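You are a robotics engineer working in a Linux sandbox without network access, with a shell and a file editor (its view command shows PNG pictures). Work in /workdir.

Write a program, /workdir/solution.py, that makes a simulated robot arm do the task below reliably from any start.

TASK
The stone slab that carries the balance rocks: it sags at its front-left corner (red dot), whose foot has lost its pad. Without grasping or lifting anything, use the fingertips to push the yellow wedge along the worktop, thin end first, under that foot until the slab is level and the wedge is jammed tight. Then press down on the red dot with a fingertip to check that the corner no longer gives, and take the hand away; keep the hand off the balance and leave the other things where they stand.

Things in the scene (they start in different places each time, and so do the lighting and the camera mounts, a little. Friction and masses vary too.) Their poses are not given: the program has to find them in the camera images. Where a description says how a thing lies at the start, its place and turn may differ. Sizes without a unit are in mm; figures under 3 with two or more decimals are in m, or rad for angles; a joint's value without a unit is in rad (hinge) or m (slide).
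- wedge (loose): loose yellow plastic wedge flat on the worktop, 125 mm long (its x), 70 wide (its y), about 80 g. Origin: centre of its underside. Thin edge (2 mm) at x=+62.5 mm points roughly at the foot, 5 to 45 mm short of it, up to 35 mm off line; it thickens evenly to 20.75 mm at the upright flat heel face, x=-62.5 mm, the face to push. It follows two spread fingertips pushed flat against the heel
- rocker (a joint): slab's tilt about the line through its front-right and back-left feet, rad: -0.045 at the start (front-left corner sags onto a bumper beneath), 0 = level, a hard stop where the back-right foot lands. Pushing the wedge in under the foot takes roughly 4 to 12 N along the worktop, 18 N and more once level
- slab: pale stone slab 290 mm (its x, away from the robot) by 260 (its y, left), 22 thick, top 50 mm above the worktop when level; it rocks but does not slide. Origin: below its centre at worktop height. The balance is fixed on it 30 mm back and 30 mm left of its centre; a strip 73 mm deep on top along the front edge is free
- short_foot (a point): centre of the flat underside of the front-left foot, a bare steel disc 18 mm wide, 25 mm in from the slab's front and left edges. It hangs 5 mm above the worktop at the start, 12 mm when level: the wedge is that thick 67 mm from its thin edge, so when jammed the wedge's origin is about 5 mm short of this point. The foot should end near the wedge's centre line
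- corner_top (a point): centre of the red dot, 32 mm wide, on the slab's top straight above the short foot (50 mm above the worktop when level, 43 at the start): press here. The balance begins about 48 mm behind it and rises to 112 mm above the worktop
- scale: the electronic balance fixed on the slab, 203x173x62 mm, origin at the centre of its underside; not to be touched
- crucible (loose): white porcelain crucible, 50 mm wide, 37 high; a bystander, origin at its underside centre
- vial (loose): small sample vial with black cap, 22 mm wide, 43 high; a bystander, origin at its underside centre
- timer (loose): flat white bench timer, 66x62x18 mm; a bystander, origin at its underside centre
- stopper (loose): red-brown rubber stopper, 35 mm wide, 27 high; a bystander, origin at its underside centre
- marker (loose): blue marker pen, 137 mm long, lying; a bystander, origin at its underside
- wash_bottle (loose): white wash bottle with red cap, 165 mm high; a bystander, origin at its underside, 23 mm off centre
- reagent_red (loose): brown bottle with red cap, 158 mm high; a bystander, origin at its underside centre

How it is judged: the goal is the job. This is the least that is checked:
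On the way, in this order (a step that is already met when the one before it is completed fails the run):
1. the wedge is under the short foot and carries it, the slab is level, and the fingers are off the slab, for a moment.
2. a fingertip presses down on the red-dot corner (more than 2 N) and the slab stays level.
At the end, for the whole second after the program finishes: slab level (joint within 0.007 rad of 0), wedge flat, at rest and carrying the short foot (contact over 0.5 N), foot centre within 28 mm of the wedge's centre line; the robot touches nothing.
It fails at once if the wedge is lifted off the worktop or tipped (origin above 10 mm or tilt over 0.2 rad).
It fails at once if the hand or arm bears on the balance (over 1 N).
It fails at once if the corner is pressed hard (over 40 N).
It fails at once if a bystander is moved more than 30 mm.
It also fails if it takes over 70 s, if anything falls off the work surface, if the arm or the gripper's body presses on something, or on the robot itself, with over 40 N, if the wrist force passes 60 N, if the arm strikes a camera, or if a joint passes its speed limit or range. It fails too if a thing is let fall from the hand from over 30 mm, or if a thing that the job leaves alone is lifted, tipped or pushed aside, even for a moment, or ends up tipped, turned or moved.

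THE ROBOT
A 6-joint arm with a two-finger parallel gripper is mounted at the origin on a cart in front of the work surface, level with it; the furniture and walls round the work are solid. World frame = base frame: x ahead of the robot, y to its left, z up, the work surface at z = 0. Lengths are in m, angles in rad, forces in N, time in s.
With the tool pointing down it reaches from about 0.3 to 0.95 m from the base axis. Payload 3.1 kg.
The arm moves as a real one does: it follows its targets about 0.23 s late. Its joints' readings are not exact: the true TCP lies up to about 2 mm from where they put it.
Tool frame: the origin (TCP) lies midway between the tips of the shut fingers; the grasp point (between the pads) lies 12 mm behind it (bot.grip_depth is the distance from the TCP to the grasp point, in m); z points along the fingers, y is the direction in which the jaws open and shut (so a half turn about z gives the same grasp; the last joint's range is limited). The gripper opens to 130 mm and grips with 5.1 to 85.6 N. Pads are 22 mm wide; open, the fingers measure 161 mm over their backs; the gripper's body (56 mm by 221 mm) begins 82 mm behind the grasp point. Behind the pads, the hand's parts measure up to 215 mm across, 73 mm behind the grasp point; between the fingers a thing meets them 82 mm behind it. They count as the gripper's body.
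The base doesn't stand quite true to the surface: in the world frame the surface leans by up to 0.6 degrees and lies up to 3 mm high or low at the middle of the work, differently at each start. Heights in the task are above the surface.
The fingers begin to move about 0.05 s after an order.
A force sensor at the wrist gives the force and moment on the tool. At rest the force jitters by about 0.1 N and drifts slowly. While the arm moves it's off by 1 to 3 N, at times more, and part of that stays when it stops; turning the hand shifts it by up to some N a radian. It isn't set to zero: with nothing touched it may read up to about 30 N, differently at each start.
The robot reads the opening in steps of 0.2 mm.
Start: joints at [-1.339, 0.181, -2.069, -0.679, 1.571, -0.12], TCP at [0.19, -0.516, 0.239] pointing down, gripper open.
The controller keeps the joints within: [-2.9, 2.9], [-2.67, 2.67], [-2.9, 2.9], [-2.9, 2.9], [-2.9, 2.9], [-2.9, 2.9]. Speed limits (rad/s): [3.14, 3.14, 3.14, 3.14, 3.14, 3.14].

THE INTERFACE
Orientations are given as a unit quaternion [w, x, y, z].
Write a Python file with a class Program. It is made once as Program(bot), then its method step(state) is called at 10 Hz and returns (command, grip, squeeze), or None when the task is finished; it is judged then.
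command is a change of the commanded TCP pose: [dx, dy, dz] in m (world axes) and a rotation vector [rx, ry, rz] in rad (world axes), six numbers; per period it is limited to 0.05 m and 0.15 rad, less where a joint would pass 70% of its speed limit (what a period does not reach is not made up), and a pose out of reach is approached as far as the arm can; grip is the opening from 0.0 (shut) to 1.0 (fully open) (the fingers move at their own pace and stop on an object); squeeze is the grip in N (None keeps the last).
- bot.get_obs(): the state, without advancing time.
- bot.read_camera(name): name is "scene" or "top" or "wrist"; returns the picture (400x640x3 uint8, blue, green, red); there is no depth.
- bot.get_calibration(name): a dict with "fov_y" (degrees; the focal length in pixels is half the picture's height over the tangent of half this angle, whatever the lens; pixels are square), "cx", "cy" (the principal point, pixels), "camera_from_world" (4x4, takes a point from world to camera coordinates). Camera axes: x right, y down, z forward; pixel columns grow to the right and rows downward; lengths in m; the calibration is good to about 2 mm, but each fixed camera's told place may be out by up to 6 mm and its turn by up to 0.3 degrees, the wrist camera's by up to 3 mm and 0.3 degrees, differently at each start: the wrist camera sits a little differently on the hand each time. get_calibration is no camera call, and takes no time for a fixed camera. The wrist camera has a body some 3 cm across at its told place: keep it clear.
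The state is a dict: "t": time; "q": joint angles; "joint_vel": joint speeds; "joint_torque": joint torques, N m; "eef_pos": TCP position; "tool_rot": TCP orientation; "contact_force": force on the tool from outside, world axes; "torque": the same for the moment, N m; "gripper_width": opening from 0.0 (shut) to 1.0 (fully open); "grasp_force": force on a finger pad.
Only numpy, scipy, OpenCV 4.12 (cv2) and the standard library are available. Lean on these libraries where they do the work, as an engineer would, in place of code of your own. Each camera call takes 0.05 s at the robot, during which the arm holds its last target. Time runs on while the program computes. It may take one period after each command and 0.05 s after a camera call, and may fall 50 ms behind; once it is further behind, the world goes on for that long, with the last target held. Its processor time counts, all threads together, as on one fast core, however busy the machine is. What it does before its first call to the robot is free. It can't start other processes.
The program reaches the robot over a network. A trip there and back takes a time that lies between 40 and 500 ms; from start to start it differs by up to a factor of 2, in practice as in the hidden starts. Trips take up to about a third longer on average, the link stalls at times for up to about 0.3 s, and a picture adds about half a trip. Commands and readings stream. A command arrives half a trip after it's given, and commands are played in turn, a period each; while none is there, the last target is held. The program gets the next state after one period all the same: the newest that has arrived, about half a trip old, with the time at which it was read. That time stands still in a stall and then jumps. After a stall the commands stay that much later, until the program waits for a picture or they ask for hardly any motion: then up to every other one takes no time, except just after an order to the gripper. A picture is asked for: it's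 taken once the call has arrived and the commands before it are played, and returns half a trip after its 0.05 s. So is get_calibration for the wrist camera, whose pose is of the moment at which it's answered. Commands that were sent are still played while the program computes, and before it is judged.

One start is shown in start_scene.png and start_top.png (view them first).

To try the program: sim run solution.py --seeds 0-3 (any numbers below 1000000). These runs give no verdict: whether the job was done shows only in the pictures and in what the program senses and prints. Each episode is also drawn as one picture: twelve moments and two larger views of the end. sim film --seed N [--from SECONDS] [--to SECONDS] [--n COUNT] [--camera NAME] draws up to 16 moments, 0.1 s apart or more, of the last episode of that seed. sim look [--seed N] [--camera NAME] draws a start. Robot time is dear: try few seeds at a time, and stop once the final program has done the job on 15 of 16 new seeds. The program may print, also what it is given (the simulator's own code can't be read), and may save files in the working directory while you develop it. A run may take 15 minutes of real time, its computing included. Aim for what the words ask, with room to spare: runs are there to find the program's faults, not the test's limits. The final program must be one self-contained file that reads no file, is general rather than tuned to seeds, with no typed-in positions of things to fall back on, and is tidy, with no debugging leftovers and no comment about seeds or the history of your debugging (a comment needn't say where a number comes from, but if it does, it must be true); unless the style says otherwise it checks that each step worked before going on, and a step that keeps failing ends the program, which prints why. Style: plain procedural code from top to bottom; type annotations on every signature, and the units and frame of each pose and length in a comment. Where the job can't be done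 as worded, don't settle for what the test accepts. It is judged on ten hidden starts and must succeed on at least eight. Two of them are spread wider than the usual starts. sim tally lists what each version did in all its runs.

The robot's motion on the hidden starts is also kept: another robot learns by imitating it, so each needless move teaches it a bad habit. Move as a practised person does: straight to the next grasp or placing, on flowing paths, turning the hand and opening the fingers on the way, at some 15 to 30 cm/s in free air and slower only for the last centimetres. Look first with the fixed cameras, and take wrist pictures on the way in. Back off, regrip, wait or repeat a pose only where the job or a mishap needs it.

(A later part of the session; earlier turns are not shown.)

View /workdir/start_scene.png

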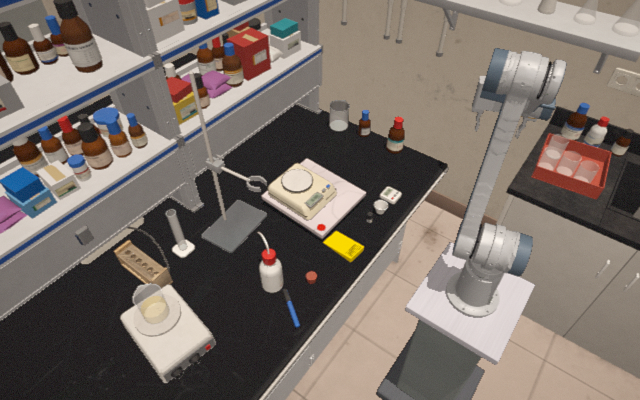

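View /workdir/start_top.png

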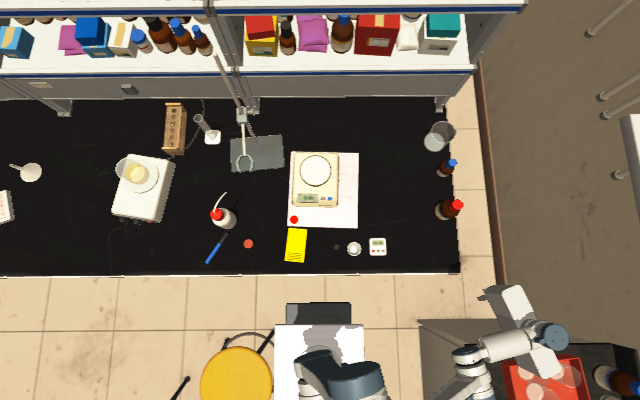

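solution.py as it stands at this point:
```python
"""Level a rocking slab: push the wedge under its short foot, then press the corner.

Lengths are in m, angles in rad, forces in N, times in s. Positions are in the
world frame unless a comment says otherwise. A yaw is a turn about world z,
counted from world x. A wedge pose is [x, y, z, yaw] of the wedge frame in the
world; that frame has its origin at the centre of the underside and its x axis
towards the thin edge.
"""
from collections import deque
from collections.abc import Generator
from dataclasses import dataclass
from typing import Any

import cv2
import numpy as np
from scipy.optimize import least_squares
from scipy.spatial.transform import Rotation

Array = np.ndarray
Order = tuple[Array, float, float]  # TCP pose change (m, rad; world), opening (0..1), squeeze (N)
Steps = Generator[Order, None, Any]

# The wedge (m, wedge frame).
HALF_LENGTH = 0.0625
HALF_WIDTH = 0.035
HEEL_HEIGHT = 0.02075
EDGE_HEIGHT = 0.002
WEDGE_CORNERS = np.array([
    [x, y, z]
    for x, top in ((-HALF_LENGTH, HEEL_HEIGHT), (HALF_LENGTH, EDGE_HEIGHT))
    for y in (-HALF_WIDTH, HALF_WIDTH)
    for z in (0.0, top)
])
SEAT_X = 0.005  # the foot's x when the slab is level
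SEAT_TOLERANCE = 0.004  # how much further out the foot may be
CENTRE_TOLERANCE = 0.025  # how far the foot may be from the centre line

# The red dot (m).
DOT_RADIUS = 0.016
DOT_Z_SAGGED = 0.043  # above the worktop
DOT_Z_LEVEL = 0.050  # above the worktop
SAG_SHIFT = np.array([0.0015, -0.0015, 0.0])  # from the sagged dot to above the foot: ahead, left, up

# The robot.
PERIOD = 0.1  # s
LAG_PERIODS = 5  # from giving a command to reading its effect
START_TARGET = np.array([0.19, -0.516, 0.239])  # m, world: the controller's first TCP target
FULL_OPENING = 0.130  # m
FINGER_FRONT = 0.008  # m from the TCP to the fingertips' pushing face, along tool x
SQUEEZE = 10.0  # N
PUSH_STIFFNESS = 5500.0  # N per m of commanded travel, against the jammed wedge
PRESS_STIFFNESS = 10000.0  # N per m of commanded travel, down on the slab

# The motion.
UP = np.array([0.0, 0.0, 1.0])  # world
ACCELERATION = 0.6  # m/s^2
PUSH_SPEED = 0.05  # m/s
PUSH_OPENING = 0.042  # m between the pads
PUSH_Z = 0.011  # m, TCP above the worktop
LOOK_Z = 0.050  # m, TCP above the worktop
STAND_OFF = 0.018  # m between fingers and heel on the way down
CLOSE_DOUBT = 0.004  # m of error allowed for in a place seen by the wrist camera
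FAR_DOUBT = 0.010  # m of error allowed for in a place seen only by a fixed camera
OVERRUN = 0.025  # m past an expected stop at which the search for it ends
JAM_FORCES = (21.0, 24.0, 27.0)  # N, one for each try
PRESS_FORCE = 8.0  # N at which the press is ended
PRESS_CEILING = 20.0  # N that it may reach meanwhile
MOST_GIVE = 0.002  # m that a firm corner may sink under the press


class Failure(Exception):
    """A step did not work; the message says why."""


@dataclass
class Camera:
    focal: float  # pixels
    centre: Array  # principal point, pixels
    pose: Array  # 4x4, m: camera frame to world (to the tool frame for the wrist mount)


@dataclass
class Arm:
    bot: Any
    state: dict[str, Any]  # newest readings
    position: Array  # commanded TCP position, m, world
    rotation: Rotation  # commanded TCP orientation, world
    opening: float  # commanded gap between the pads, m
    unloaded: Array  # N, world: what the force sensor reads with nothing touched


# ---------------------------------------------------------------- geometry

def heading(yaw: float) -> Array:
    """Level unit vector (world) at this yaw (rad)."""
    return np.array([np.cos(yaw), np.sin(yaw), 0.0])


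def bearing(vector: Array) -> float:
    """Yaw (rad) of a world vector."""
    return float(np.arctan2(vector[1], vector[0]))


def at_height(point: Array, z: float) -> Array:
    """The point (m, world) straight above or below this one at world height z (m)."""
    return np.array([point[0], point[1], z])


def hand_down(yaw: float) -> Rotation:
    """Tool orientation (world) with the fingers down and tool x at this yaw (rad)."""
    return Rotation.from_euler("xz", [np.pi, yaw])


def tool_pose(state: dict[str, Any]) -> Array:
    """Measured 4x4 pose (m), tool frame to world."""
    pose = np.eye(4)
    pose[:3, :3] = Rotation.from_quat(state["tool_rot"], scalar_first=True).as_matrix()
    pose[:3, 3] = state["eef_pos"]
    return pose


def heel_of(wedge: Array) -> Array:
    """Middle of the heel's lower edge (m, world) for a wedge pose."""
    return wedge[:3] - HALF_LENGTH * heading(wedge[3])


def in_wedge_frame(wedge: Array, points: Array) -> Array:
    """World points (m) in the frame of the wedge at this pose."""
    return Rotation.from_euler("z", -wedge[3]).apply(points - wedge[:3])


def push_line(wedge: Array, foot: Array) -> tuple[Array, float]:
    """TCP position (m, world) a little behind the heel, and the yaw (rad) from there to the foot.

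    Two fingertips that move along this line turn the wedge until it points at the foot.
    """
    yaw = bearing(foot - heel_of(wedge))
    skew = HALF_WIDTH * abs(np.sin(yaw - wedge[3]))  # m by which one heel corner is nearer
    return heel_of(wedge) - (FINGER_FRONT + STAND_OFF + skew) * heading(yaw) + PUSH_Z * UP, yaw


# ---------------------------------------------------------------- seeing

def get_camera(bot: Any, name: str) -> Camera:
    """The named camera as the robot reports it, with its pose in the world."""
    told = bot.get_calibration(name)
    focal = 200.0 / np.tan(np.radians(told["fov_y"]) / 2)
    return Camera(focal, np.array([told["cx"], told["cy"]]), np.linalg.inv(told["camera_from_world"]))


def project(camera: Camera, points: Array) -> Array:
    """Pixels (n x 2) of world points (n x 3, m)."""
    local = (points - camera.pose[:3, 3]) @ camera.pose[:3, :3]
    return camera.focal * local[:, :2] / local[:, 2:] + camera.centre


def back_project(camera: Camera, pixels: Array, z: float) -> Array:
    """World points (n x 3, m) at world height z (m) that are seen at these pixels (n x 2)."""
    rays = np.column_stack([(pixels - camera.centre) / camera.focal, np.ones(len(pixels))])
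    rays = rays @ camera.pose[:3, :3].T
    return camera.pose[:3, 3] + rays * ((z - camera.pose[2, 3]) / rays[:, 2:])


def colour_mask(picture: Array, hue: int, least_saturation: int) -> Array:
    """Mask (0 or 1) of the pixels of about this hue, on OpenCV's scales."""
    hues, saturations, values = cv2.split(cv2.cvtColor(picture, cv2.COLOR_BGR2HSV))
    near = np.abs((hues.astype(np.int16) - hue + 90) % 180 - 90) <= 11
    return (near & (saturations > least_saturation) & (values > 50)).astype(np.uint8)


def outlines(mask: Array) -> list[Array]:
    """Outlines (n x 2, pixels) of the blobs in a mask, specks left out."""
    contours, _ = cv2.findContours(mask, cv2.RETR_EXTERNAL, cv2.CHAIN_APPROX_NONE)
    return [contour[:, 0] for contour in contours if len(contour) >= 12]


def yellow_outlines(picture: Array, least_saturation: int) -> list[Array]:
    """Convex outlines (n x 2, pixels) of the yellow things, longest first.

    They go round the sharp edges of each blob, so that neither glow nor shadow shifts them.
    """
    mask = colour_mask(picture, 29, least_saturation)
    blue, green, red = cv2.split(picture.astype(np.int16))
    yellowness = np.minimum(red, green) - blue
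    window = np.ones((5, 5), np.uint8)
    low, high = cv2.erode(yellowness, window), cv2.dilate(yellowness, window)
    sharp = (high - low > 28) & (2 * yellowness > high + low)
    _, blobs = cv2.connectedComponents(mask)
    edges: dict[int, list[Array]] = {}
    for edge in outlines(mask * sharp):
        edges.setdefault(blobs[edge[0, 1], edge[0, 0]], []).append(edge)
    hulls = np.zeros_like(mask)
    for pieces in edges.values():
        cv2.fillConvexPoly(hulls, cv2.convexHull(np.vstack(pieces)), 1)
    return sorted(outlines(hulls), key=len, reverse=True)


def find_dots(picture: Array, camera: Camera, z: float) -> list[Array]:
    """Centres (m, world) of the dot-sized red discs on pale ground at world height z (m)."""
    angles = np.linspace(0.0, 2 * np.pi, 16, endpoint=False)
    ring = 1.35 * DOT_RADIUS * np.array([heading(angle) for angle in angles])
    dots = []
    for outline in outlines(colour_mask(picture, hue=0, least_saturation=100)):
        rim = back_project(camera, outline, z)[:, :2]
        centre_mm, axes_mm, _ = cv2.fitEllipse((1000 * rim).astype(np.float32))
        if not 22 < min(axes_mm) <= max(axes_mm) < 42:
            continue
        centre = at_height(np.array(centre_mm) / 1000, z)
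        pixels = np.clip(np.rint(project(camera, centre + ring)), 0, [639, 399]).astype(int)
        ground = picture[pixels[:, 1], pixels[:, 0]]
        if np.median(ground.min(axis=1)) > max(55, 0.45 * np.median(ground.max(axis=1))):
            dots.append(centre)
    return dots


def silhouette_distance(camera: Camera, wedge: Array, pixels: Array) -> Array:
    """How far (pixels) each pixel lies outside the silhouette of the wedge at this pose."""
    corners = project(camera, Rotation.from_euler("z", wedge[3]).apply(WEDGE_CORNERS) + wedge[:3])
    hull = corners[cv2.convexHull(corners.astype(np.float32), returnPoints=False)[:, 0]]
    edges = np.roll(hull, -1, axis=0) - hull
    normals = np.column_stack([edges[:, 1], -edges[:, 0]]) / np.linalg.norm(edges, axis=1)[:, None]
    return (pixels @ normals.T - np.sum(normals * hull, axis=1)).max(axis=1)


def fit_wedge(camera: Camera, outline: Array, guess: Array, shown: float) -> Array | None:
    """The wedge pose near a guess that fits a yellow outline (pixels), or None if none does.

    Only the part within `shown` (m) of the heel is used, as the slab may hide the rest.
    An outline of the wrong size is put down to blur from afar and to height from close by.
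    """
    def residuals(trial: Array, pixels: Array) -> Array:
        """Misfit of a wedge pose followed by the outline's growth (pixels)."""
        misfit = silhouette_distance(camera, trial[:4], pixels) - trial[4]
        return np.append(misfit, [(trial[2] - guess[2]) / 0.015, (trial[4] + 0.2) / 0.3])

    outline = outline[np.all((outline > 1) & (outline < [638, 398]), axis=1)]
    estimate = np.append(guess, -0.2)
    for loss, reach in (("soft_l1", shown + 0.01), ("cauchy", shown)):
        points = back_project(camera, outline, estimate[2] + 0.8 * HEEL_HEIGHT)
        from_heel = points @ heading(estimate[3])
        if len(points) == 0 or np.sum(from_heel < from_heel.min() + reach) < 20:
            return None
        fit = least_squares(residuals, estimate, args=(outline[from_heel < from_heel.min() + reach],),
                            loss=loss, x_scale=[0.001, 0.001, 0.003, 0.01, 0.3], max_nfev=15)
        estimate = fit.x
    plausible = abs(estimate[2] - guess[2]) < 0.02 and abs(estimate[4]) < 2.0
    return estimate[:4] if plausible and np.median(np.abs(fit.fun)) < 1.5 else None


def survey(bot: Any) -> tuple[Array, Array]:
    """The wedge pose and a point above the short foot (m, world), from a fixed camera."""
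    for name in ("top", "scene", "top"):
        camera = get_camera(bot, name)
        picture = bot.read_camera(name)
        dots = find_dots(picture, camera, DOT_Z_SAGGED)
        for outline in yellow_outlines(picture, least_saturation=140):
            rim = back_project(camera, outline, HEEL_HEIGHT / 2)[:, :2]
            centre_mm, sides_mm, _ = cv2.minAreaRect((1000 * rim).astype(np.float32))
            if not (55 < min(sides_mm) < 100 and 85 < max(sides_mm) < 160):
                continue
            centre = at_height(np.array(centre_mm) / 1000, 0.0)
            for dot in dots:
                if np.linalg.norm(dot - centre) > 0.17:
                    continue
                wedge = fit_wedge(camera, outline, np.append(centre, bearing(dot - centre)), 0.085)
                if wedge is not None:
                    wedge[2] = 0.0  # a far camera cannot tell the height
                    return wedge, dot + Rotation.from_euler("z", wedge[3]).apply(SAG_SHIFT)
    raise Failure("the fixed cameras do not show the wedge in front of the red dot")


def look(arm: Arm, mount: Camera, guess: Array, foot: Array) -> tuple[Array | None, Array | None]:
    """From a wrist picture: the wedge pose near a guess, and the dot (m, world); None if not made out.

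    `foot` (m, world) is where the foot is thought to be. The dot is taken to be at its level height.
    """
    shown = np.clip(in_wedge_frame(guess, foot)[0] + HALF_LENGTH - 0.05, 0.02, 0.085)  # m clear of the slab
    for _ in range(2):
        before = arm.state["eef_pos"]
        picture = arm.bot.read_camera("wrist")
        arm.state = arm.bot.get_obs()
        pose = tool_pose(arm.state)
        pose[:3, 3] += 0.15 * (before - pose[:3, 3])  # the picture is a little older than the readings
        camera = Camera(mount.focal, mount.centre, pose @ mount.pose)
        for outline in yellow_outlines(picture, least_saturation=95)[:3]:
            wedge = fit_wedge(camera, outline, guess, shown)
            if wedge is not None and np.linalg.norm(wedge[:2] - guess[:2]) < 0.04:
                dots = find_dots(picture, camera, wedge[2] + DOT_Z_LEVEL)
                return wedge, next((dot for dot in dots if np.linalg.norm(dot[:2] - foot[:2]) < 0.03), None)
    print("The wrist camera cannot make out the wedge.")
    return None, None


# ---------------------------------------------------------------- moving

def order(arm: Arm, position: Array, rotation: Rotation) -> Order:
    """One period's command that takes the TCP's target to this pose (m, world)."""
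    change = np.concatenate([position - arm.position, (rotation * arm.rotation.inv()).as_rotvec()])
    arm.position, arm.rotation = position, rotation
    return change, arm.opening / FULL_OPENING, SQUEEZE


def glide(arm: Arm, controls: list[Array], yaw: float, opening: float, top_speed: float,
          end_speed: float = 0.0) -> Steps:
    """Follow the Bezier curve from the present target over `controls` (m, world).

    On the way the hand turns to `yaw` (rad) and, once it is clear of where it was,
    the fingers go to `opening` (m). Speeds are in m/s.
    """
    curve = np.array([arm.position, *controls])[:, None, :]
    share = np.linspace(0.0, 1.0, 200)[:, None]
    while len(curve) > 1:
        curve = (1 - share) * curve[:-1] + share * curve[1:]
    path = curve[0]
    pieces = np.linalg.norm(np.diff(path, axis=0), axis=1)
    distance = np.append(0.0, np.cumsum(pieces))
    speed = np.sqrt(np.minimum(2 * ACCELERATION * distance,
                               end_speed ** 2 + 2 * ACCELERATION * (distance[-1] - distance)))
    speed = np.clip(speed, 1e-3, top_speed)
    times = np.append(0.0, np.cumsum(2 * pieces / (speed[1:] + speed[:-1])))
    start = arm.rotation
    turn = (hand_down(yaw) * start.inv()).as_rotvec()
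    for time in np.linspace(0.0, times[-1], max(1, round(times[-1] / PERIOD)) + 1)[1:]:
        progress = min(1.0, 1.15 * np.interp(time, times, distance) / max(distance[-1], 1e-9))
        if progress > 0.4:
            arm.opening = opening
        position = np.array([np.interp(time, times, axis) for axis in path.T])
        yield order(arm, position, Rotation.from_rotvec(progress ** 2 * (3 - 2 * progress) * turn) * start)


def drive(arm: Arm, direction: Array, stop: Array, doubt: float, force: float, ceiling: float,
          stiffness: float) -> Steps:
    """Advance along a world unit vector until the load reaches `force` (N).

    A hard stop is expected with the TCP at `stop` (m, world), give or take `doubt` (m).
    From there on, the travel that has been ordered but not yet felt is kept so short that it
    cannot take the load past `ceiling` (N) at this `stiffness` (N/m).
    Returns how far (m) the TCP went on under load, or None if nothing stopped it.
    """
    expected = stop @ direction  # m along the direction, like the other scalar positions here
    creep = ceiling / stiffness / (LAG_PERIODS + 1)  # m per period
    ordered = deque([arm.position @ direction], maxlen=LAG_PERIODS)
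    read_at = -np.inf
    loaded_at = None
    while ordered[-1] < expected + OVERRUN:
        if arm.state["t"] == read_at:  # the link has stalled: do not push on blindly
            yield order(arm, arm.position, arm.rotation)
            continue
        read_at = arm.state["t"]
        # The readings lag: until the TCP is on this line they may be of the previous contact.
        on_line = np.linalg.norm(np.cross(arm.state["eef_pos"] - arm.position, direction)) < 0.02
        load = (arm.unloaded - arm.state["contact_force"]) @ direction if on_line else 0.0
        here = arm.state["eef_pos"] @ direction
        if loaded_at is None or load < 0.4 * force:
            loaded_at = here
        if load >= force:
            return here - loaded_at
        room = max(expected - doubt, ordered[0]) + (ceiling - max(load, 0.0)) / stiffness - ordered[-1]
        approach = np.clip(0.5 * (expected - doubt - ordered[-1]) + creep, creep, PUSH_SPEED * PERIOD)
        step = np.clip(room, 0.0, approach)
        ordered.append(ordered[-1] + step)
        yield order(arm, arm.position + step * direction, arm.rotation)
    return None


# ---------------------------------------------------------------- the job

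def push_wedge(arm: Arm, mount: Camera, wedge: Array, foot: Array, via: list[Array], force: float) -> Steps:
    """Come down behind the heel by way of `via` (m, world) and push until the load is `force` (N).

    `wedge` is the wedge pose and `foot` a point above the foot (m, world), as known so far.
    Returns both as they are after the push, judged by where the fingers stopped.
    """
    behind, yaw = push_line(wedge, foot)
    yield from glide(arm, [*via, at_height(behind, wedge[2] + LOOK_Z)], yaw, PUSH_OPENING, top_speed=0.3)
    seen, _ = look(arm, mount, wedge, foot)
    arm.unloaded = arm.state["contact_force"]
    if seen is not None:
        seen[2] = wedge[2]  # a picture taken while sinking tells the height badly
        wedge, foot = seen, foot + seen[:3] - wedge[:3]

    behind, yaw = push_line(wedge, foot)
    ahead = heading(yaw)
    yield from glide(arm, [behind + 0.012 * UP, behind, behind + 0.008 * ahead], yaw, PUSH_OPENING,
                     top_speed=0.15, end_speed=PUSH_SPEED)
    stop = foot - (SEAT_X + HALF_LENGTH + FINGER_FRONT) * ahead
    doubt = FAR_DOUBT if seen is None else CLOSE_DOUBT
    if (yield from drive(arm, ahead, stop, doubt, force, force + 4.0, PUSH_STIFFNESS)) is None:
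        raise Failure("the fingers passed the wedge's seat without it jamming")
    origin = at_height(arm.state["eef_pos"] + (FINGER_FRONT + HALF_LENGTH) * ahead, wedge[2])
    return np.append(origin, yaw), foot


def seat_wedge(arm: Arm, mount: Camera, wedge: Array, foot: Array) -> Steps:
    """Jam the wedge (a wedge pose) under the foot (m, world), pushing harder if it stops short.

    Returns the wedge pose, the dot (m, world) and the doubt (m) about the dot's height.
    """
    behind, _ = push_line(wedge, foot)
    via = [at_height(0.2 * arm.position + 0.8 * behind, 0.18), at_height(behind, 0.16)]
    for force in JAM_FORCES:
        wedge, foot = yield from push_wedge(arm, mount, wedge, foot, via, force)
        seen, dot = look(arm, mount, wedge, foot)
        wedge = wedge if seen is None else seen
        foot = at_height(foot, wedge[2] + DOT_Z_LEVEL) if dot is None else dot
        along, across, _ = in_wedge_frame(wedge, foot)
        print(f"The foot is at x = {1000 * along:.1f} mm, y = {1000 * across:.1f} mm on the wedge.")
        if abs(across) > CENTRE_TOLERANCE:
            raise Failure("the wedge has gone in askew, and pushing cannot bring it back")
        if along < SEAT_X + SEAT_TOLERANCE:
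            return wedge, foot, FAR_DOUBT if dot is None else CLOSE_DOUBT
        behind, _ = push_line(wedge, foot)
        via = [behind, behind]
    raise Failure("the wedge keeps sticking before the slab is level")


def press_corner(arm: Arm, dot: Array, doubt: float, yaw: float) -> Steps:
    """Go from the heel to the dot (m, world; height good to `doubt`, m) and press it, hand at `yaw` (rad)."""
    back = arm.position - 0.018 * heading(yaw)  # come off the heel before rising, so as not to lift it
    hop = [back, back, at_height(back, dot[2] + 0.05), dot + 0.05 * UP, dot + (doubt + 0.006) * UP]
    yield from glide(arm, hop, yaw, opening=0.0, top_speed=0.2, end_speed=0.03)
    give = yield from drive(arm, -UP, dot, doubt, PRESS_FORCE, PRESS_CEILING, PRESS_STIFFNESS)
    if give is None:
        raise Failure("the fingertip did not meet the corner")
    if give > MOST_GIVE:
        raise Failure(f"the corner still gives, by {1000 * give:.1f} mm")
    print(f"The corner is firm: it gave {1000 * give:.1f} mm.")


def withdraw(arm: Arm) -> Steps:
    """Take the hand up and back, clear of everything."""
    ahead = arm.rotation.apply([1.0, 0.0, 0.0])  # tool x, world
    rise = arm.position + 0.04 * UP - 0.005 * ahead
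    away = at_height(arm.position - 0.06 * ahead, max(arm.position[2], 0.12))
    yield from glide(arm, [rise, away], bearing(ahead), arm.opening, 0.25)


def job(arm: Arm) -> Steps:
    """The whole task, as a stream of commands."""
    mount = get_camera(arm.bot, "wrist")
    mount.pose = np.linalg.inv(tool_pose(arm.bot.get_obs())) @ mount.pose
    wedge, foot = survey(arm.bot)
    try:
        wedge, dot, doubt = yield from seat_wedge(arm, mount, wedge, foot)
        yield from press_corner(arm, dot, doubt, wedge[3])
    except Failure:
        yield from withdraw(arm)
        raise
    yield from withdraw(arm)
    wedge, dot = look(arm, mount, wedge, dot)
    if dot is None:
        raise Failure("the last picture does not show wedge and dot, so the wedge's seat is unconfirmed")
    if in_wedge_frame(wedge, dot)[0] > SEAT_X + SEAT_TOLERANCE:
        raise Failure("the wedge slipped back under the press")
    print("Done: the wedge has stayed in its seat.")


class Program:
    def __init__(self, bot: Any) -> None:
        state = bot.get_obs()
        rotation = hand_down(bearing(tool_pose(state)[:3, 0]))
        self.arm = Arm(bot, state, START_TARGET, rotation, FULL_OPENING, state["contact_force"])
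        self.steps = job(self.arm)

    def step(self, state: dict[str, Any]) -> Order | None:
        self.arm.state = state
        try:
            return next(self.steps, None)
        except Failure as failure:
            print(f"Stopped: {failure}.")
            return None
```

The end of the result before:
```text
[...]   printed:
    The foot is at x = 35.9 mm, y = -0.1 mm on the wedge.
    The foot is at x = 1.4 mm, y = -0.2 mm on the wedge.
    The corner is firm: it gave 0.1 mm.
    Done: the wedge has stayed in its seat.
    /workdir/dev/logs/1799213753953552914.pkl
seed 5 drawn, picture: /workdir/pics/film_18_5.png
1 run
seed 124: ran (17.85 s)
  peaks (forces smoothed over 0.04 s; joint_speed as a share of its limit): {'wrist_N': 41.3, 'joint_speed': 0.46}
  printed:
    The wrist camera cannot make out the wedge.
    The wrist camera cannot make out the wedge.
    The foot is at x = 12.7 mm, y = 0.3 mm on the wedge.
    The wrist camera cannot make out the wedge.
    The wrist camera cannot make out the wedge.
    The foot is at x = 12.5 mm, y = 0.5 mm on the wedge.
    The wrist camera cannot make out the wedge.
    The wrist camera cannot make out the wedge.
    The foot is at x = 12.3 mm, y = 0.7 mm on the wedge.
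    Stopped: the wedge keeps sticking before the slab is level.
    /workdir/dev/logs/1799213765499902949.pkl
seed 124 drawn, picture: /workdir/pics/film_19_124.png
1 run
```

```bash
cd /workdir; python3 - <<'E'
s=open('solution.py').read()
def r(a,b):
    global s
    assert s.count(a)==1,a
    s=s.replace(a,b)
r("""        if along < SEAT_X + SEAT_TOLERANCE:
            return wedge, foot, FAR_DOUBT if dot is None else CLOSE_DOUBT
""","""        if dot is not None and along < SEAT_X + CLOSE_DOUBT:
            return wedge, dot, CLOSE_DOUBT
        if dot is None and along < SEAT_X + FAR_DOUBT:  # the jam itself is then the best guide to the foot
            return wedge, foot - (along - SEAT_X) * heading(wedge[3]), FAR_DOUBT
""")
r("SEAT_TOLERANCE = 0.004  # how much further out the foot may be\n","")
r("SEAT_X + SEAT_TOLERANCE","SEAT_X + CLOSE_DOUBT")
open('solution.py','w').write(s)
E
(cat solution.py dev/tail.py; cat <<'E'
_rc=_Bot.read_camera
_Bot.read_camera=lambda s,n: _rc(s,n)*(n!='wrist')
E
) > dev/fault_blind.py
sim run dev/fault_blind.py --seeds 124; sed -n '225,500p' solution.py; awk 'length>115' solution.py
```

```text
seed 124: ran (14.58 s)
  peaks (forces smoothed over 0.04 s; joint_speed as a share of its limit): {'wrist_N': 31.27, 'joint_speed': 0.46}
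  printed:
    The wrist camera cannot make out the wedge.
    The wrist camera cannot make out the wedge.
    The foot is at x = 12.7 mm, y = 0.3 mm on the wedge.
    The corner is firm: it gave 0.1 mm.
    The wrist camera cannot make out the wedge.
    Stopped: the last picture does not show wedge and dot, so the wedge's seat is unconfirmed.
    /workdir/dev/logs/1799213790809630044.pkl
seed 124 drawn, picture: /workdir/pics/film_20_124.png
1 run
    """The wedge pose near a guess that fits a yellow outline (pixels), or None if none does.

    Only the part within `shown` (m) of the heel is used, as the slab may hide the rest.
    An outline of the wrong size is put down to blur from afar and to height from close by.
    """
    def residuals(trial: Array, pixels: Array) -> Array:
        """Misfit of a wedge pose followed by the outline's growth (pixels)."""
        misfit = silhouette_distance(camera, trial[:4], pixels) - trial[4]
        return np.append(misfit, [(trial[2] - guess[2]) / 0.015, (trial[4] + 0.2) / 0.3])

    outline = outline[np.all((outline > 1) & (outline < [638, 398]), axis=1)]
    estimate = np.append(guess, -0.2)
    for loss, reach in (("soft_l1", shown + 0.01), ("cauchy", shown)):
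        points = back_project(camera, outline, estimate[2] + 0.8 * HEEL_HEIGHT)
        from_heel = points @ heading(estimate[3])
        if len(points) == 0 or np.sum(from_heel < from_heel.min() + reach) < 20:
            return None
        fit = least_squares(residuals, estimate, args=(outline[from_heel < from_heel.min() + reach],),
                            loss=loss, x_scale=[0.001, 0.001, 0.003, 0.01, 0.3], max_nfev=15)
        estimate = fit.x
    plausible = abs(estimate[2] - guess[2]) < 0.02 and abs(estimate[4]) < 2.0
    return estimate[:4] if plausible and np.median(np.abs(fit.fun)) < 1.5 else None


def survey(bot: Any) -> tuple[Array, Array]:
    """The wedge pose and a point above the short foot (m, world), from a fixed camera."""
    for name in ("top", "scene", "top"):
        camera = get_camera(bot, name)
        picture = bot.read_camera(name)
        dots = find_dots(picture, camera, DOT_Z_SAGGED)
        for outline in yellow_outlines(picture, least_saturation=140):
            rim = back_project(camera, outline, HEEL_HEIGHT / 2)[:, :2]
            centre_mm, sides_mm, _ = cv2.minAreaRect((1000 * rim).astype(np.float32))
            if not (55 < min(sides_mm) < 100 and 85 < max(sides_mm) < 160):
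                continue
            centre = at_height(np.array(centre_mm) / 1000, 0.0)
            for dot in dots:
                if np.linalg.norm(dot - centre) > 0.17:
                    continue
                wedge = fit_wedge(camera, outline, np.append(centre, bearing(dot - centre)), 0.085)
                if wedge is not None:
                    wedge[2] = 0.0  # a far camera cannot tell the height
                    return wedge, dot + Rotation.from_euler("z", wedge[3]).apply(SAG_SHIFT)
    raise Failure("the fixed cameras do not show the wedge in front of the red dot")


def look(arm: Arm, mount: Camera, guess: Array, foot: Array) -> tuple[Array | None, Array | None]:
    """From a wrist picture: the wedge pose near a guess, and the dot (m, world); None if not made out.

    `foot` (m, world) is where the foot is thought to be. The dot is taken to be at its level height.
    """
    shown = np.clip(in_wedge_frame(guess, foot)[0] + HALF_LENGTH - 0.05, 0.02, 0.085)  # m clear of the slab
    for _ in range(2):
        before = arm.state["eef_pos"]
        picture = arm.bot.read_camera("wrist")
        arm.state = arm.bot.get_obs()
        pose = tool_pose(arm.state)
        pose[:3, 3] += 0.15 * (before - pose[:3, 3])  # the picture is a little older than the readings
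        camera = Camera(mount.focal, mount.centre, pose @ mount.pose)
        for outline in yellow_outlines(picture, least_saturation=95)[:3]:
            wedge = fit_wedge(camera, outline, guess, shown)
            if wedge is not None and np.linalg.norm(wedge[:2] - guess[:2]) < 0.04:
                dots = find_dots(picture, camera, wedge[2] + DOT_Z_LEVEL)
                return wedge, next((dot for dot in dots if np.linalg.norm(dot[:2] - foot[:2]) < 0.03), None)
    print("The wrist camera cannot make out the wedge.")
    return None, None


# ---------------------------------------------------------------- moving

def order(arm: Arm, position: Array, rotation: Rotation) -> Order:
    """One period's command that takes the TCP's target to this pose (m, world)."""
    change = np.concatenate([position - arm.position, (rotation * arm.rotation.inv()).as_rotvec()])
    arm.position, arm.rotation = position, rotation
    return change, arm.opening / FULL_OPENING, SQUEEZE


def glide(arm: Arm, controls: list[Array], yaw: float, opening: float, top_speed: float,
          end_speed: float = 0.0) -> Steps:
    """Follow the Bezier curve from the present target over `controls` (m, world).

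    On the way the hand turns to `yaw` (rad) and, once it is clear of where it was,
    the fingers go to `opening` (m). Speeds are in m/s.
    """
    curve = np.array([arm.position, *controls])[:, None, :]
    share = np.linspace(0.0, 1.0, 200)[:, None]
    while len(curve) > 1:
        curve = (1 - share) * curve[:-1] + share * curve[1:]
    path = curve[0]
    pieces = np.linalg.norm(np.diff(path, axis=0), axis=1)
    distance = np.append(0.0, np.cumsum(pieces))
    speed = np.sqrt(np.minimum(2 * ACCELERATION * distance,
                               end_speed ** 2 + 2 * ACCELERATION * (distance[-1] - distance)))
    speed = np.clip(speed, 1e-3, top_speed)
    times = np.append(0.0, np.cumsum(2 * pieces / (speed[1:] + speed[:-1])))
    start = arm.rotation
    turn = (hand_down(yaw) * start.inv()).as_rotvec()
    for time in np.linspace(0.0, times[-1], max(1, round(times[-1] / PERIOD)) + 1)[1:]:
        progress = min(1.0, 1.15 * np.interp(time, times, distance) / max(distance[-1], 1e-9))
        if progress > 0.4:
            arm.opening = opening
        position = np.array([np.interp(time, times, axis) for axis in path.T])
        yield order(arm, position, Rotation.from_rotvec(progress ** 2 * (3 - 2 * progress) * turn) * start)


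def drive(arm: Arm, direction: Array, stop: Array, doubt: float, force: float, ceiling: float,
          stiffness: float) -> Steps:
    """Advance along a world unit vector until the load reaches `force` (N).

    A hard stop is expected with the TCP at `stop` (m, world), give or take `doubt` (m).
    From there on, the travel that has been ordered but not yet felt is kept so short that it
    cannot take the load past `ceiling` (N) at this `stiffness` (N/m).
    Returns how far (m) the TCP went on under load, or None if nothing stopped it.
    """
    expected = stop @ direction  # m along the direction, like the other scalar positions here
    creep = ceiling / stiffness / (LAG_PERIODS + 1)  # m per period
    ordered = deque([arm.position @ direction], maxlen=LAG_PERIODS)
    read_at = -np.inf
    loaded_at = None
    while ordered[-1] < expected + OVERRUN:
        if arm.state["t"] == read_at:  # the link has stalled: do not push on blindly
            yield order(arm, arm.position, arm.rotation)
            continue
        read_at = arm.state["t"]
        # The readings lag: until the TCP is on this line they may be of the previous contact.
        on_line = np.linalg.norm(np.cross(arm.state["eef_pos"] - arm.position, direction)) < 0.02
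        load = (arm.unloaded - arm.state["contact_force"]) @ direction if on_line else 0.0
        here = arm.state["eef_pos"] @ direction
        if loaded_at is None or load < 0.4 * force:
            loaded_at = here
        if load >= force:
            return here - loaded_at
        room = max(expected - doubt, ordered[0]) + (ceiling - max(load, 0.0)) / stiffness - ordered[-1]
        approach = np.clip(0.5 * (expected - doubt - ordered[-1]) + creep, creep, PUSH_SPEED * PERIOD)
        step = np.clip(room, 0.0, approach)
        ordered.append(ordered[-1] + step)
        yield order(arm, arm.position + step * direction, arm.rotation)
    return None


# ---------------------------------------------------------------- the job

def push_wedge(arm: Arm, mount: Camera, wedge: Array, foot: Array, via: list[Array], force: float) -> Steps:
    """Come down behind the heel by way of `via` (m, world) and push until the load is `force` (N).

    `wedge` is the wedge pose and `foot` a point above the foot (m, world), as known so far.
    Returns both as they are after the push, judged by where the fingers stopped.
    """
    behind, yaw = push_line(wedge, foot)
    yield from glide(arm, [*via, at_height(behind, wedge[2] + LOOK_Z)], yaw, PUSH_OPENING, top_speed=0.3)
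    seen, _ = look(arm, mount, wedge, foot)
    arm.unloaded = arm.state["contact_force"]
    if seen is not None:
        seen[2] = wedge[2]  # a picture taken while sinking tells the height badly
        wedge, foot = seen, foot + seen[:3] - wedge[:3]

    behind, yaw = push_line(wedge, foot)
    ahead = heading(yaw)
    yield from glide(arm, [behind + 0.012 * UP, behind, behind + 0.008 * ahead], yaw, PUSH_OPENING,
                     top_speed=0.15, end_speed=PUSH_SPEED)
    stop = foot - (SEAT_X + HALF_LENGTH + FINGER_FRONT) * ahead
    doubt = FAR_DOUBT if seen is None else CLOSE_DOUBT
    if (yield from drive(arm, ahead, stop, doubt, force, force + 4.0, PUSH_STIFFNESS)) is None:
        raise Failure("the fingers passed the wedge's seat without it jamming")
    origin = at_height(arm.state["eef_pos"] + (FINGER_FRONT + HALF_LENGTH) * ahead, wedge[2])
    return np.append(origin, yaw), foot


def seat_wedge(arm: Arm, mount: Camera, wedge: Array, foot: Array) -> Steps:
    """Jam the wedge (a wedge pose) under the foot (m, world), pushing harder if it stops short.

    Returns the wedge pose, the dot (m, world) and the doubt (m) about the dot's height.
    """
    behind, _ = push_line(wedge, foot)
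    via = [at_height(0.2 * arm.position + 0.8 * behind, 0.18), at_height(behind, 0.16)]
    for force in JAM_FORCES:
        wedge, foot = yield from push_wedge(arm, mount, wedge, foot, via, force)
        seen, dot = look(arm, mount, wedge, foot)
        wedge = wedge if seen is None else seen
        foot = at_height(foot, wedge[2] + DOT_Z_LEVEL) if dot is None else dot
        along, across, _ = in_wedge_frame(wedge, foot)
        print(f"The foot is at x = {1000 * along:.1f} mm, y = {1000 * across:.1f} mm on the wedge.")
        if abs(across) > CENTRE_TOLERANCE:
            raise Failure("the wedge has gone in askew, and pushing cannot bring it back")
        if dot is not None and along < SEAT_X + CLOSE_DOUBT:
            return wedge, dot, CLOSE_DOUBT
        if dot is None and along < SEAT_X + FAR_DOUBT:  # the jam itself is then the best guide to the foot
            return wedge, foot - (along - SEAT_X) * heading(wedge[3]), FAR_DOUBT
        behind, _ = push_line(wedge, foot)
        via = [behind, behind]
    raise Failure("the wedge keeps sticking before the slab is level")


def press_corner(arm: Arm, dot: Array, doubt: float, yaw: float) -> Steps:
    """Go from the heel to the dot (m, world; height good to `doubt`, m) and press it, hand at `yaw` (rad)."""
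    back = arm.position - 0.018 * heading(yaw)  # come off the heel before rising, so as not to lift it
    hop = [back, back, at_height(back, dot[2] + 0.05), dot + 0.05 * UP, dot + (doubt + 0.006) * UP]
    yield from glide(arm, hop, yaw, opening=0.0, top_speed=0.2, end_speed=0.03)
    give = yield from drive(arm, -UP, dot, doubt, PRESS_FORCE, PRESS_CEILING, PRESS_STIFFNESS)
    if give is None:
        raise Failure("the fingertip did not meet the corner")
    if give > MOST_GIVE:
        raise Failure(f"the corner still gives, by {1000 * give:.1f} mm")
    print(f"The corner is firm: it gave {1000 * give:.1f} mm.")


def withdraw(arm: Arm) -> Steps:
    """Take the hand up and back, clear of everything."""
    ahead = arm.rotation.apply([1.0, 0.0, 0.0])  # tool x, world
    rise = arm.position + 0.04 * UP - 0.005 * ahead
    away = at_height(arm.position - 0.06 * ahead, max(arm.position[2], 0.12))
    yield from glide(arm, [rise, away], bearing(ahead), arm.opening, 0.25)


def job(arm: Arm) -> Steps:
    """The whole task, as a stream of commands."""
    mount = get_camera(arm.bot, "wrist")
    mount.pose = np.linalg.inv(tool_pose(arm.bot.get_obs())) @ mount.pose
    wedge, foot = survey(arm.bot)
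    try:
        wedge, dot, doubt = yield from seat_wedge(arm, mount, wedge, foot)
        yield from press_corner(arm, dot, doubt, wedge[3])
    except Failure:
        yield from withdraw(arm)
        raise
    yield from withdraw(arm)
    wedge, dot = look(arm, mount, wedge, dot)
    if dot is None:
        raise Failure("the last picture does not show wedge and dot, so the wedge's seat is unconfirmed")
    if in_wedge_frame(wedge, dot)[0] > SEAT_X + CLOSE_DOUBT:
        raise Failure("the wedge slipped back under the press")
    print("Done: the wedge has stayed in its seat.")


class Program:
    def __init__(self, bot: Any) -> None:
        state = bot.get_obs()
        rotation = hand_down(bearing(tool_pose(state)[:3, 0]))
        self.arm = Arm(bot, state, START_TARGET, rotation, FULL_OPENING, state["contact_force"])
        self.steps = job(self.arm)

    def step(self, state: dict[str, Any]) -> Order | None:
        self.arm.state = state
        try:
            return next(self.steps, None)
        except Failure as failure:
            print(f"Stopped: {failure}.")
            return None
```

```bash
cd /workdir; python3 - <<'E'
s=open('solution.py').read()
def r(a,b):
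    global s
    assert s.count(a)==1,a
    s=s.replace(a,b)
r("(trial[4] + 0.2) / 0.3","(trial[4] - OUTLINE_GROWTH) / 0.3")
r("np.append(guess, -0.2)","np.append(guess, OUTLINE_GROWTH)")
r("# The robot.\n","OUTLINE_GROWTH = -0.2  # pixels: an outline runs just inside the true edge\n\n# The robot.\n")
r('''"""Misfit of a wedge pose followed by the outline's growth (pixels)."""''','''"""Misfits (pixels) and two priors for a trial [wedge pose, outline growth in pixels]."""''')
r("""    cannot take the load past `ceiling` (N) at this `stiffness` (N/m).""","""    should not take the load past `ceiling` (N) at this `stiffness` (N/m).""")
r("bearing(ahead), arm.opening, 0.25)","bearing(ahead), arm.opening, top_speed=0.25)")
open('solution.py','w').write(s)
import pickle,numpy as np
L=pickle.load(open('dev/logs/1799213691778311276.pkl','rb'));F=np.array([s['contact_force'] for s,_,_ in L['log'] if s['t']<4.5]);print('near-edge descent, max |dF|',np.abs(F-F[0]).max(0))
E
sim run solution.py --seeds 2000-2007
```

```text
near-edge descent, max |dF| [2.15948018 1.71480367 1.90431516]
seed 2000: ran (14.28 s)
  peaks (forces smoothed over 0.04 s; joint_speed as a share of its limit): {'wrist_N': 36.02, 'joint_speed': 0.26}
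  printed:
    The foot is at x = 1.2 mm, y = -0.3 mm on the wedge.
    The corner is firm: it gave 0.1 mm.
    Done: the wedge has stayed in its seat.
seed 2001: ran (14.42 s)
  peaks (forces smoothed over 0.04 s; joint_speed as a share of its limit): {'wrist_N': 32.95, 'joint_speed': 0.25}
  printed:
    The foot is at x = 1.6 mm, y = -0.4 mm on the wedge.
    The corner is firm: it gave 0.4 mm.
    Done: the wedge has stayed in its seat.
seed 2002: ran (14.18 s)
  peaks (forces smoothed over 0.04 s; joint_speed as a share of its limit): {'wrist_N': 34.2, 'joint_speed': 0.39}
  printed:
    The foot is at x = 1.2 mm, y = -0.7 mm on the wedge.
    The corner is firm: it gave 0.1 mm.
    Done: the wedge has stayed in its seat.
seed 2003: ran (13.81 s)
  peaks (forces smoothed over 0.04 s; joint_speed as a share of its limit): {'wrist_N': 35.14, 'joint_speed': 0.45}
  printed:
    The foot is at x = 1.9 mm, y = -0.0 mm on the wedge.
    The corner is firm: it gave 0.2 mm.
    Done: the wedge has stayed in its seat.
seed 2004: ran (13.49 s)
  peaks (forces smoothed over 0.04 s; joint_speed as a share of its limit): {'wrist_N': 35.78, 'joint_speed': 0.32}
  printed:
    The foot is at x = 1.0 mm, y = -0.8 mm on the wedge.
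    The corner is firm: it gave 0.1 mm.
    Done: the wedge has stayed in its seat.
seed 2005: ran (13.96 s)
  peaks (forces smoothed over 0.04 s; joint_speed as a share of its limit): {'wrist_N': 33.6, 'joint_speed': 0.35}
  printed:
    The foot is at x = 1.2 mm, y = -0.1 mm on the wedge.
    The corner is firm: it gave 0.1 mm.
    Done: the wedge has stayed in its seat.
seed 2006: ran (14.29 s)
  peaks (forces smoothed over 0.04 s; joint_speed as a share of its limit): {'wrist_N': 37.63, 'joint_speed': 0.29}
  printed:
    The foot is at x = 1.4 mm, y = -0.3 mm on the wedge.
    The corner is firm: it gave 0.1 mm.
    Done: the wedge has stayed in its seat.
seed 2007: ran (13.37 s)
  peaks (forces smoothed over 0.04 s; joint_speed as a share of its limit): {'wrist_N': 33.26, 'joint_speed': 0.31}
  printed:
    The foot is at x = 1.0 mm, y = -1.6 mm on the wedge.
    The corner is firm: it gave 0.1 mm.
    Done: the wedge has stayed in its seat.
seed 2000 drawn, picture: /workdir/pics/film_28_2000.png
seed 2001 drawn, picture: /workdir/pics/film_28_2001.png
seed 2002 drawn, picture: /workdir/pics/film_28_2002.png
seed 2003 drawn, picture: /workdir/pics/film_28_2003.png
seed 2004 drawn, picture: /workdir/pics/film_28_2004.png
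seed 2005 drawn, picture: /workdir/pics/film_28_2005.png
seed 2006 drawn, picture: /workdir/pics/film_28_2006.png
seed 2007 drawn, picture: /workdir/pics/film_28_2007.png
8 run
```

```bash
cd /workdir; sim run solution.py --seeds 2008-2015 | grep -v drawn; sim film --seed 2006 --from 7.5 --to 13.5 --n 12 --camera wrist; sim tally; python3 - <<'E'
import cv2,glob,numpy as np
ims=[cv2.imread(glob.glob(f'pics/film_*_{s}.png')[0]) for s in range(2000,2016)]
t=[cv2.resize(i[675:],None,fx=.4,fy=.4,interpolation=cv2.INTER_AREA) for i in ims]
cv2.imwrite('/tmp/ends.png',np.vstack([np.hstack(t[i:i+4]) for i in range(0,16,4)]))
E
```

View /tmp/ends.png

```text
seed 2008: ran (14.36 s)
  peaks (forces smoothed over 0.04 s; joint_speed as a share of its limit): {'wrist_N': 34.98, 'joint_speed': 0.34}
  printed:
    The foot is at x = 1.7 mm, y = 0.8 mm on the wedge.
    The corner is firm: it gave 0.1 mm.
    Done: the wedge has stayed in its seat.
seed 2009: ran (14.57 s)
  peaks (forces smoothed over 0.04 s; joint_speed as a share of its limit): {'wrist_N': 38.56, 'joint_speed': 0.32}
  printed:
    The foot is at x = 1.7 mm, y = -0.6 mm on the wedge.
    The corner is firm: it gave 0.2 mm.
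    Done: the wedge has stayed in its seat.
seed 2010: ran (14.01 s)
  peaks (forces smoothed over 0.04 s; joint_speed as a share of its limit): {'wrist_N': 32.6, 'joint_speed': 0.29}
  printed:
    The foot is at x = 0.9 mm, y = -1.7 mm on the wedge.
    The corner is firm: it gave 0.1 mm.
    Done: the wedge has stayed in its seat.
seed 2011: ran (14.42 s)
  peaks (forces smoothed over 0.04 s; joint_speed as a share of its limit): {'wrist_N': 36.46, 'joint_speed': 0.41}
  printed:
    The foot is at x = 1.3 mm, y = 0.2 mm on the wedge.
    The corner is firm: it gave 0.2 mm.
    Done: the wedge has stayed in its seat.
seed 2012: ran (14.43 s)
  peaks (forces smoothed over 0.04 s; joint_speed as a share of its limit): {'wrist_N': 33.28, 'joint_speed': 0.35}
  printed:
    The foot is at x = 1.1 mm, y = 1.0 mm on the wedge.
    The corner is firm: it gave 0.1 mm.
    Done: the wedge has stayed in its seat.
seed 2013: ran (13.82 s)
  peaks (forces smoothed over 0.04 s; joint_speed as a share of its limit): {'wrist_N': 30.42, 'joint_speed': 0.46}
  printed:
    The foot is at x = 1.5 mm, y = -0.0 mm on the wedge.
    The corner is firm: it gave 0.2 mm.
    Done: the wedge has stayed in its seat.
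seed 2014: ran (12.8 s)
  peaks (forces smoothed over 0.04 s; joint_speed as a share of its limit): {'wrist_N': 34.97, 'joint_speed': 0.28}
  printed:
    The foot is at x = 1.3 mm, y = -1.2 mm on the wedge.
    The corner is firm: it gave 0.1 mm.
    Done: the wedge has stayed in its seat.
seed 2015: ran (14.3 s)
  peaks (forces smoothed over 0.04 s; joint_speed as a share of its limit): {'wrist_N': 32.83, 'joint_speed': 0.34}
  printed:
    The foot is at x = 1.4 mm, y = 1.0 mm on the wedge.
    The corner is firm: it gave 0.2 mm.
    Done: the wedge has stayed in its seat.
8 run
picture: /workdir/pics/part_0_2006.png
version 1, dev/probe.py: 2 runs, on seeds 0-1; peak wrist force 0 N, highest fall 0 mm, largest shift of a thing to be left alone 0 mm
version 2, dev/logged.py: 1 runs, on seeds 0; peak wrist force 2 N, highest fall 0 mm, largest shift of a thing to be left alone 0 mm
version 3, dev/logged.py: 1 runs, on seeds 0; peak wrist force 53 N, highest fall 0 mm, largest shift of a thing to be left alone 0 mm
version 4, dev/logged.py: 3 runs, on seeds 1-3; peak wrist force 36 N, highest fall 0 mm, largest shift of a thing to be left alone 0 mm
version 5, dev/logged.py: 5 runs, on seeds 1,4-7; peak wrist force 37 N, highest fall 0 mm, largest shift of a thing to be left alone 0 mm
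version 6, dev/logged.py: 5 runs, on seeds 101,110,124,145,159; peak wrist force 36 N, highest fall 0 mm, largest shift of a thing to be left alone 0 mm
version 7, dev/fault_short.py: 1 runs, on seeds 5; peak wrist force 41 N, highest fall 0 mm, largest shift of a thing to be left alone 0 mm
version 8, dev/fault_blind.py: 1 runs, on seeds 124; peak wrist force 41 N, highest fall 0 mm, largest shift of a thing to be left alone 0 mm
version 9, dev/fault_blind.py: 1 runs, on seeds 124; peak wrist force 31 N, highest fall 0 mm, largest shift of a thing to be left alone 0 mm
version 10, solution.py as it stands: 16 runs, on seeds 2000-2015; peak wrist force 39 N, highest fall 0 mm, largest shift of a thing to be left alone 0 mm
```

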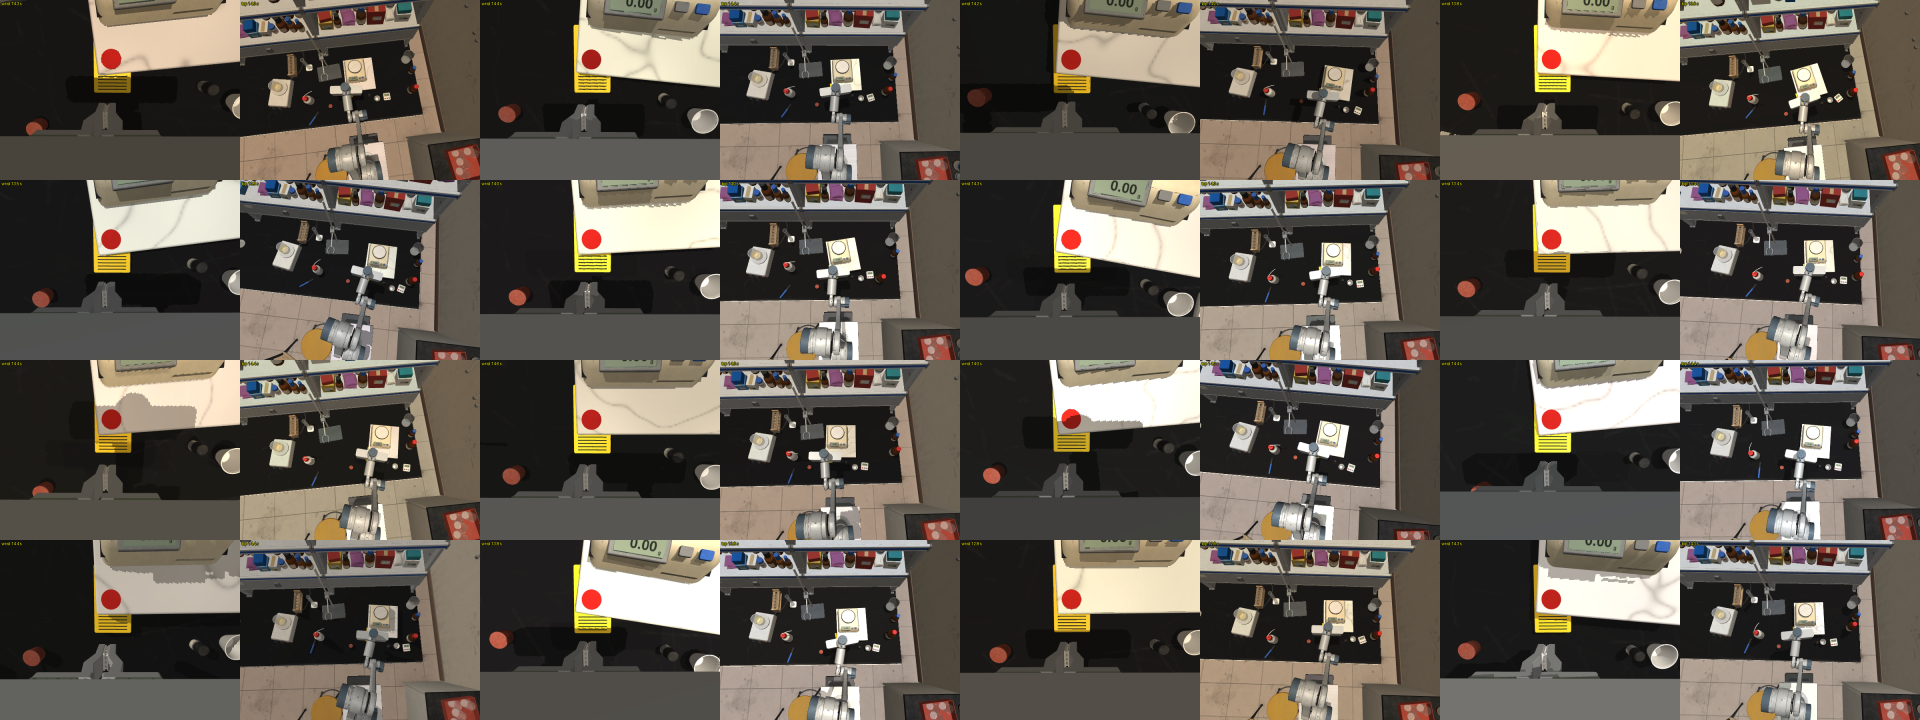

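View /workdir/pics/part_0_2006.png

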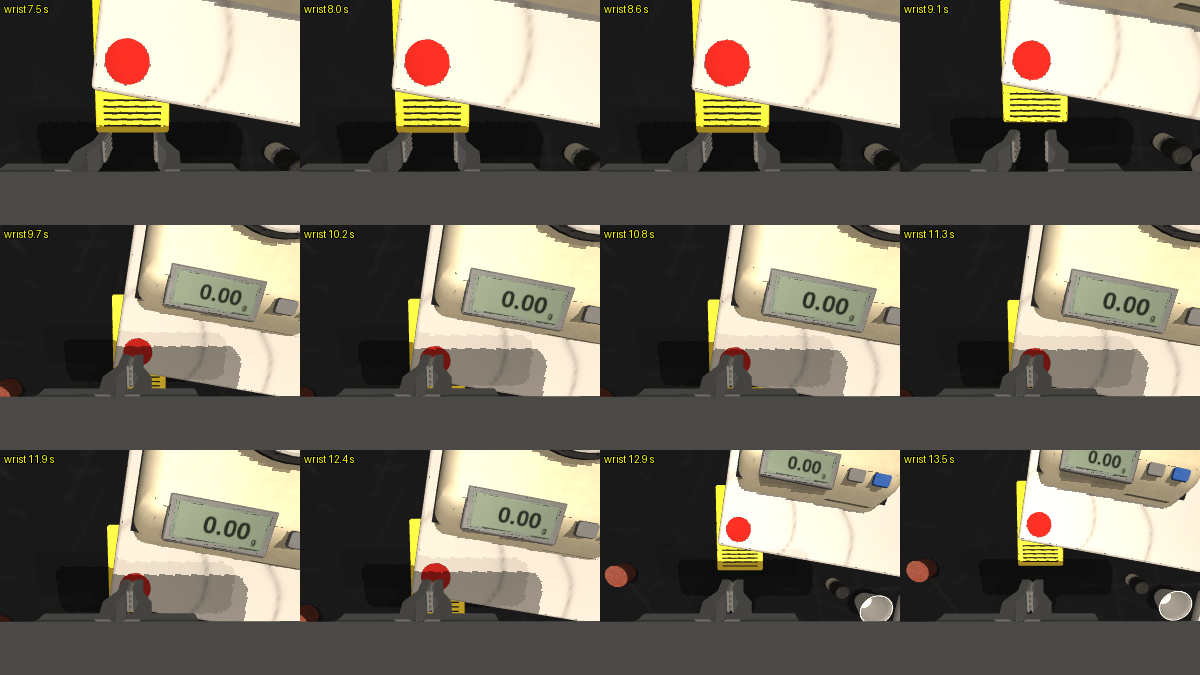

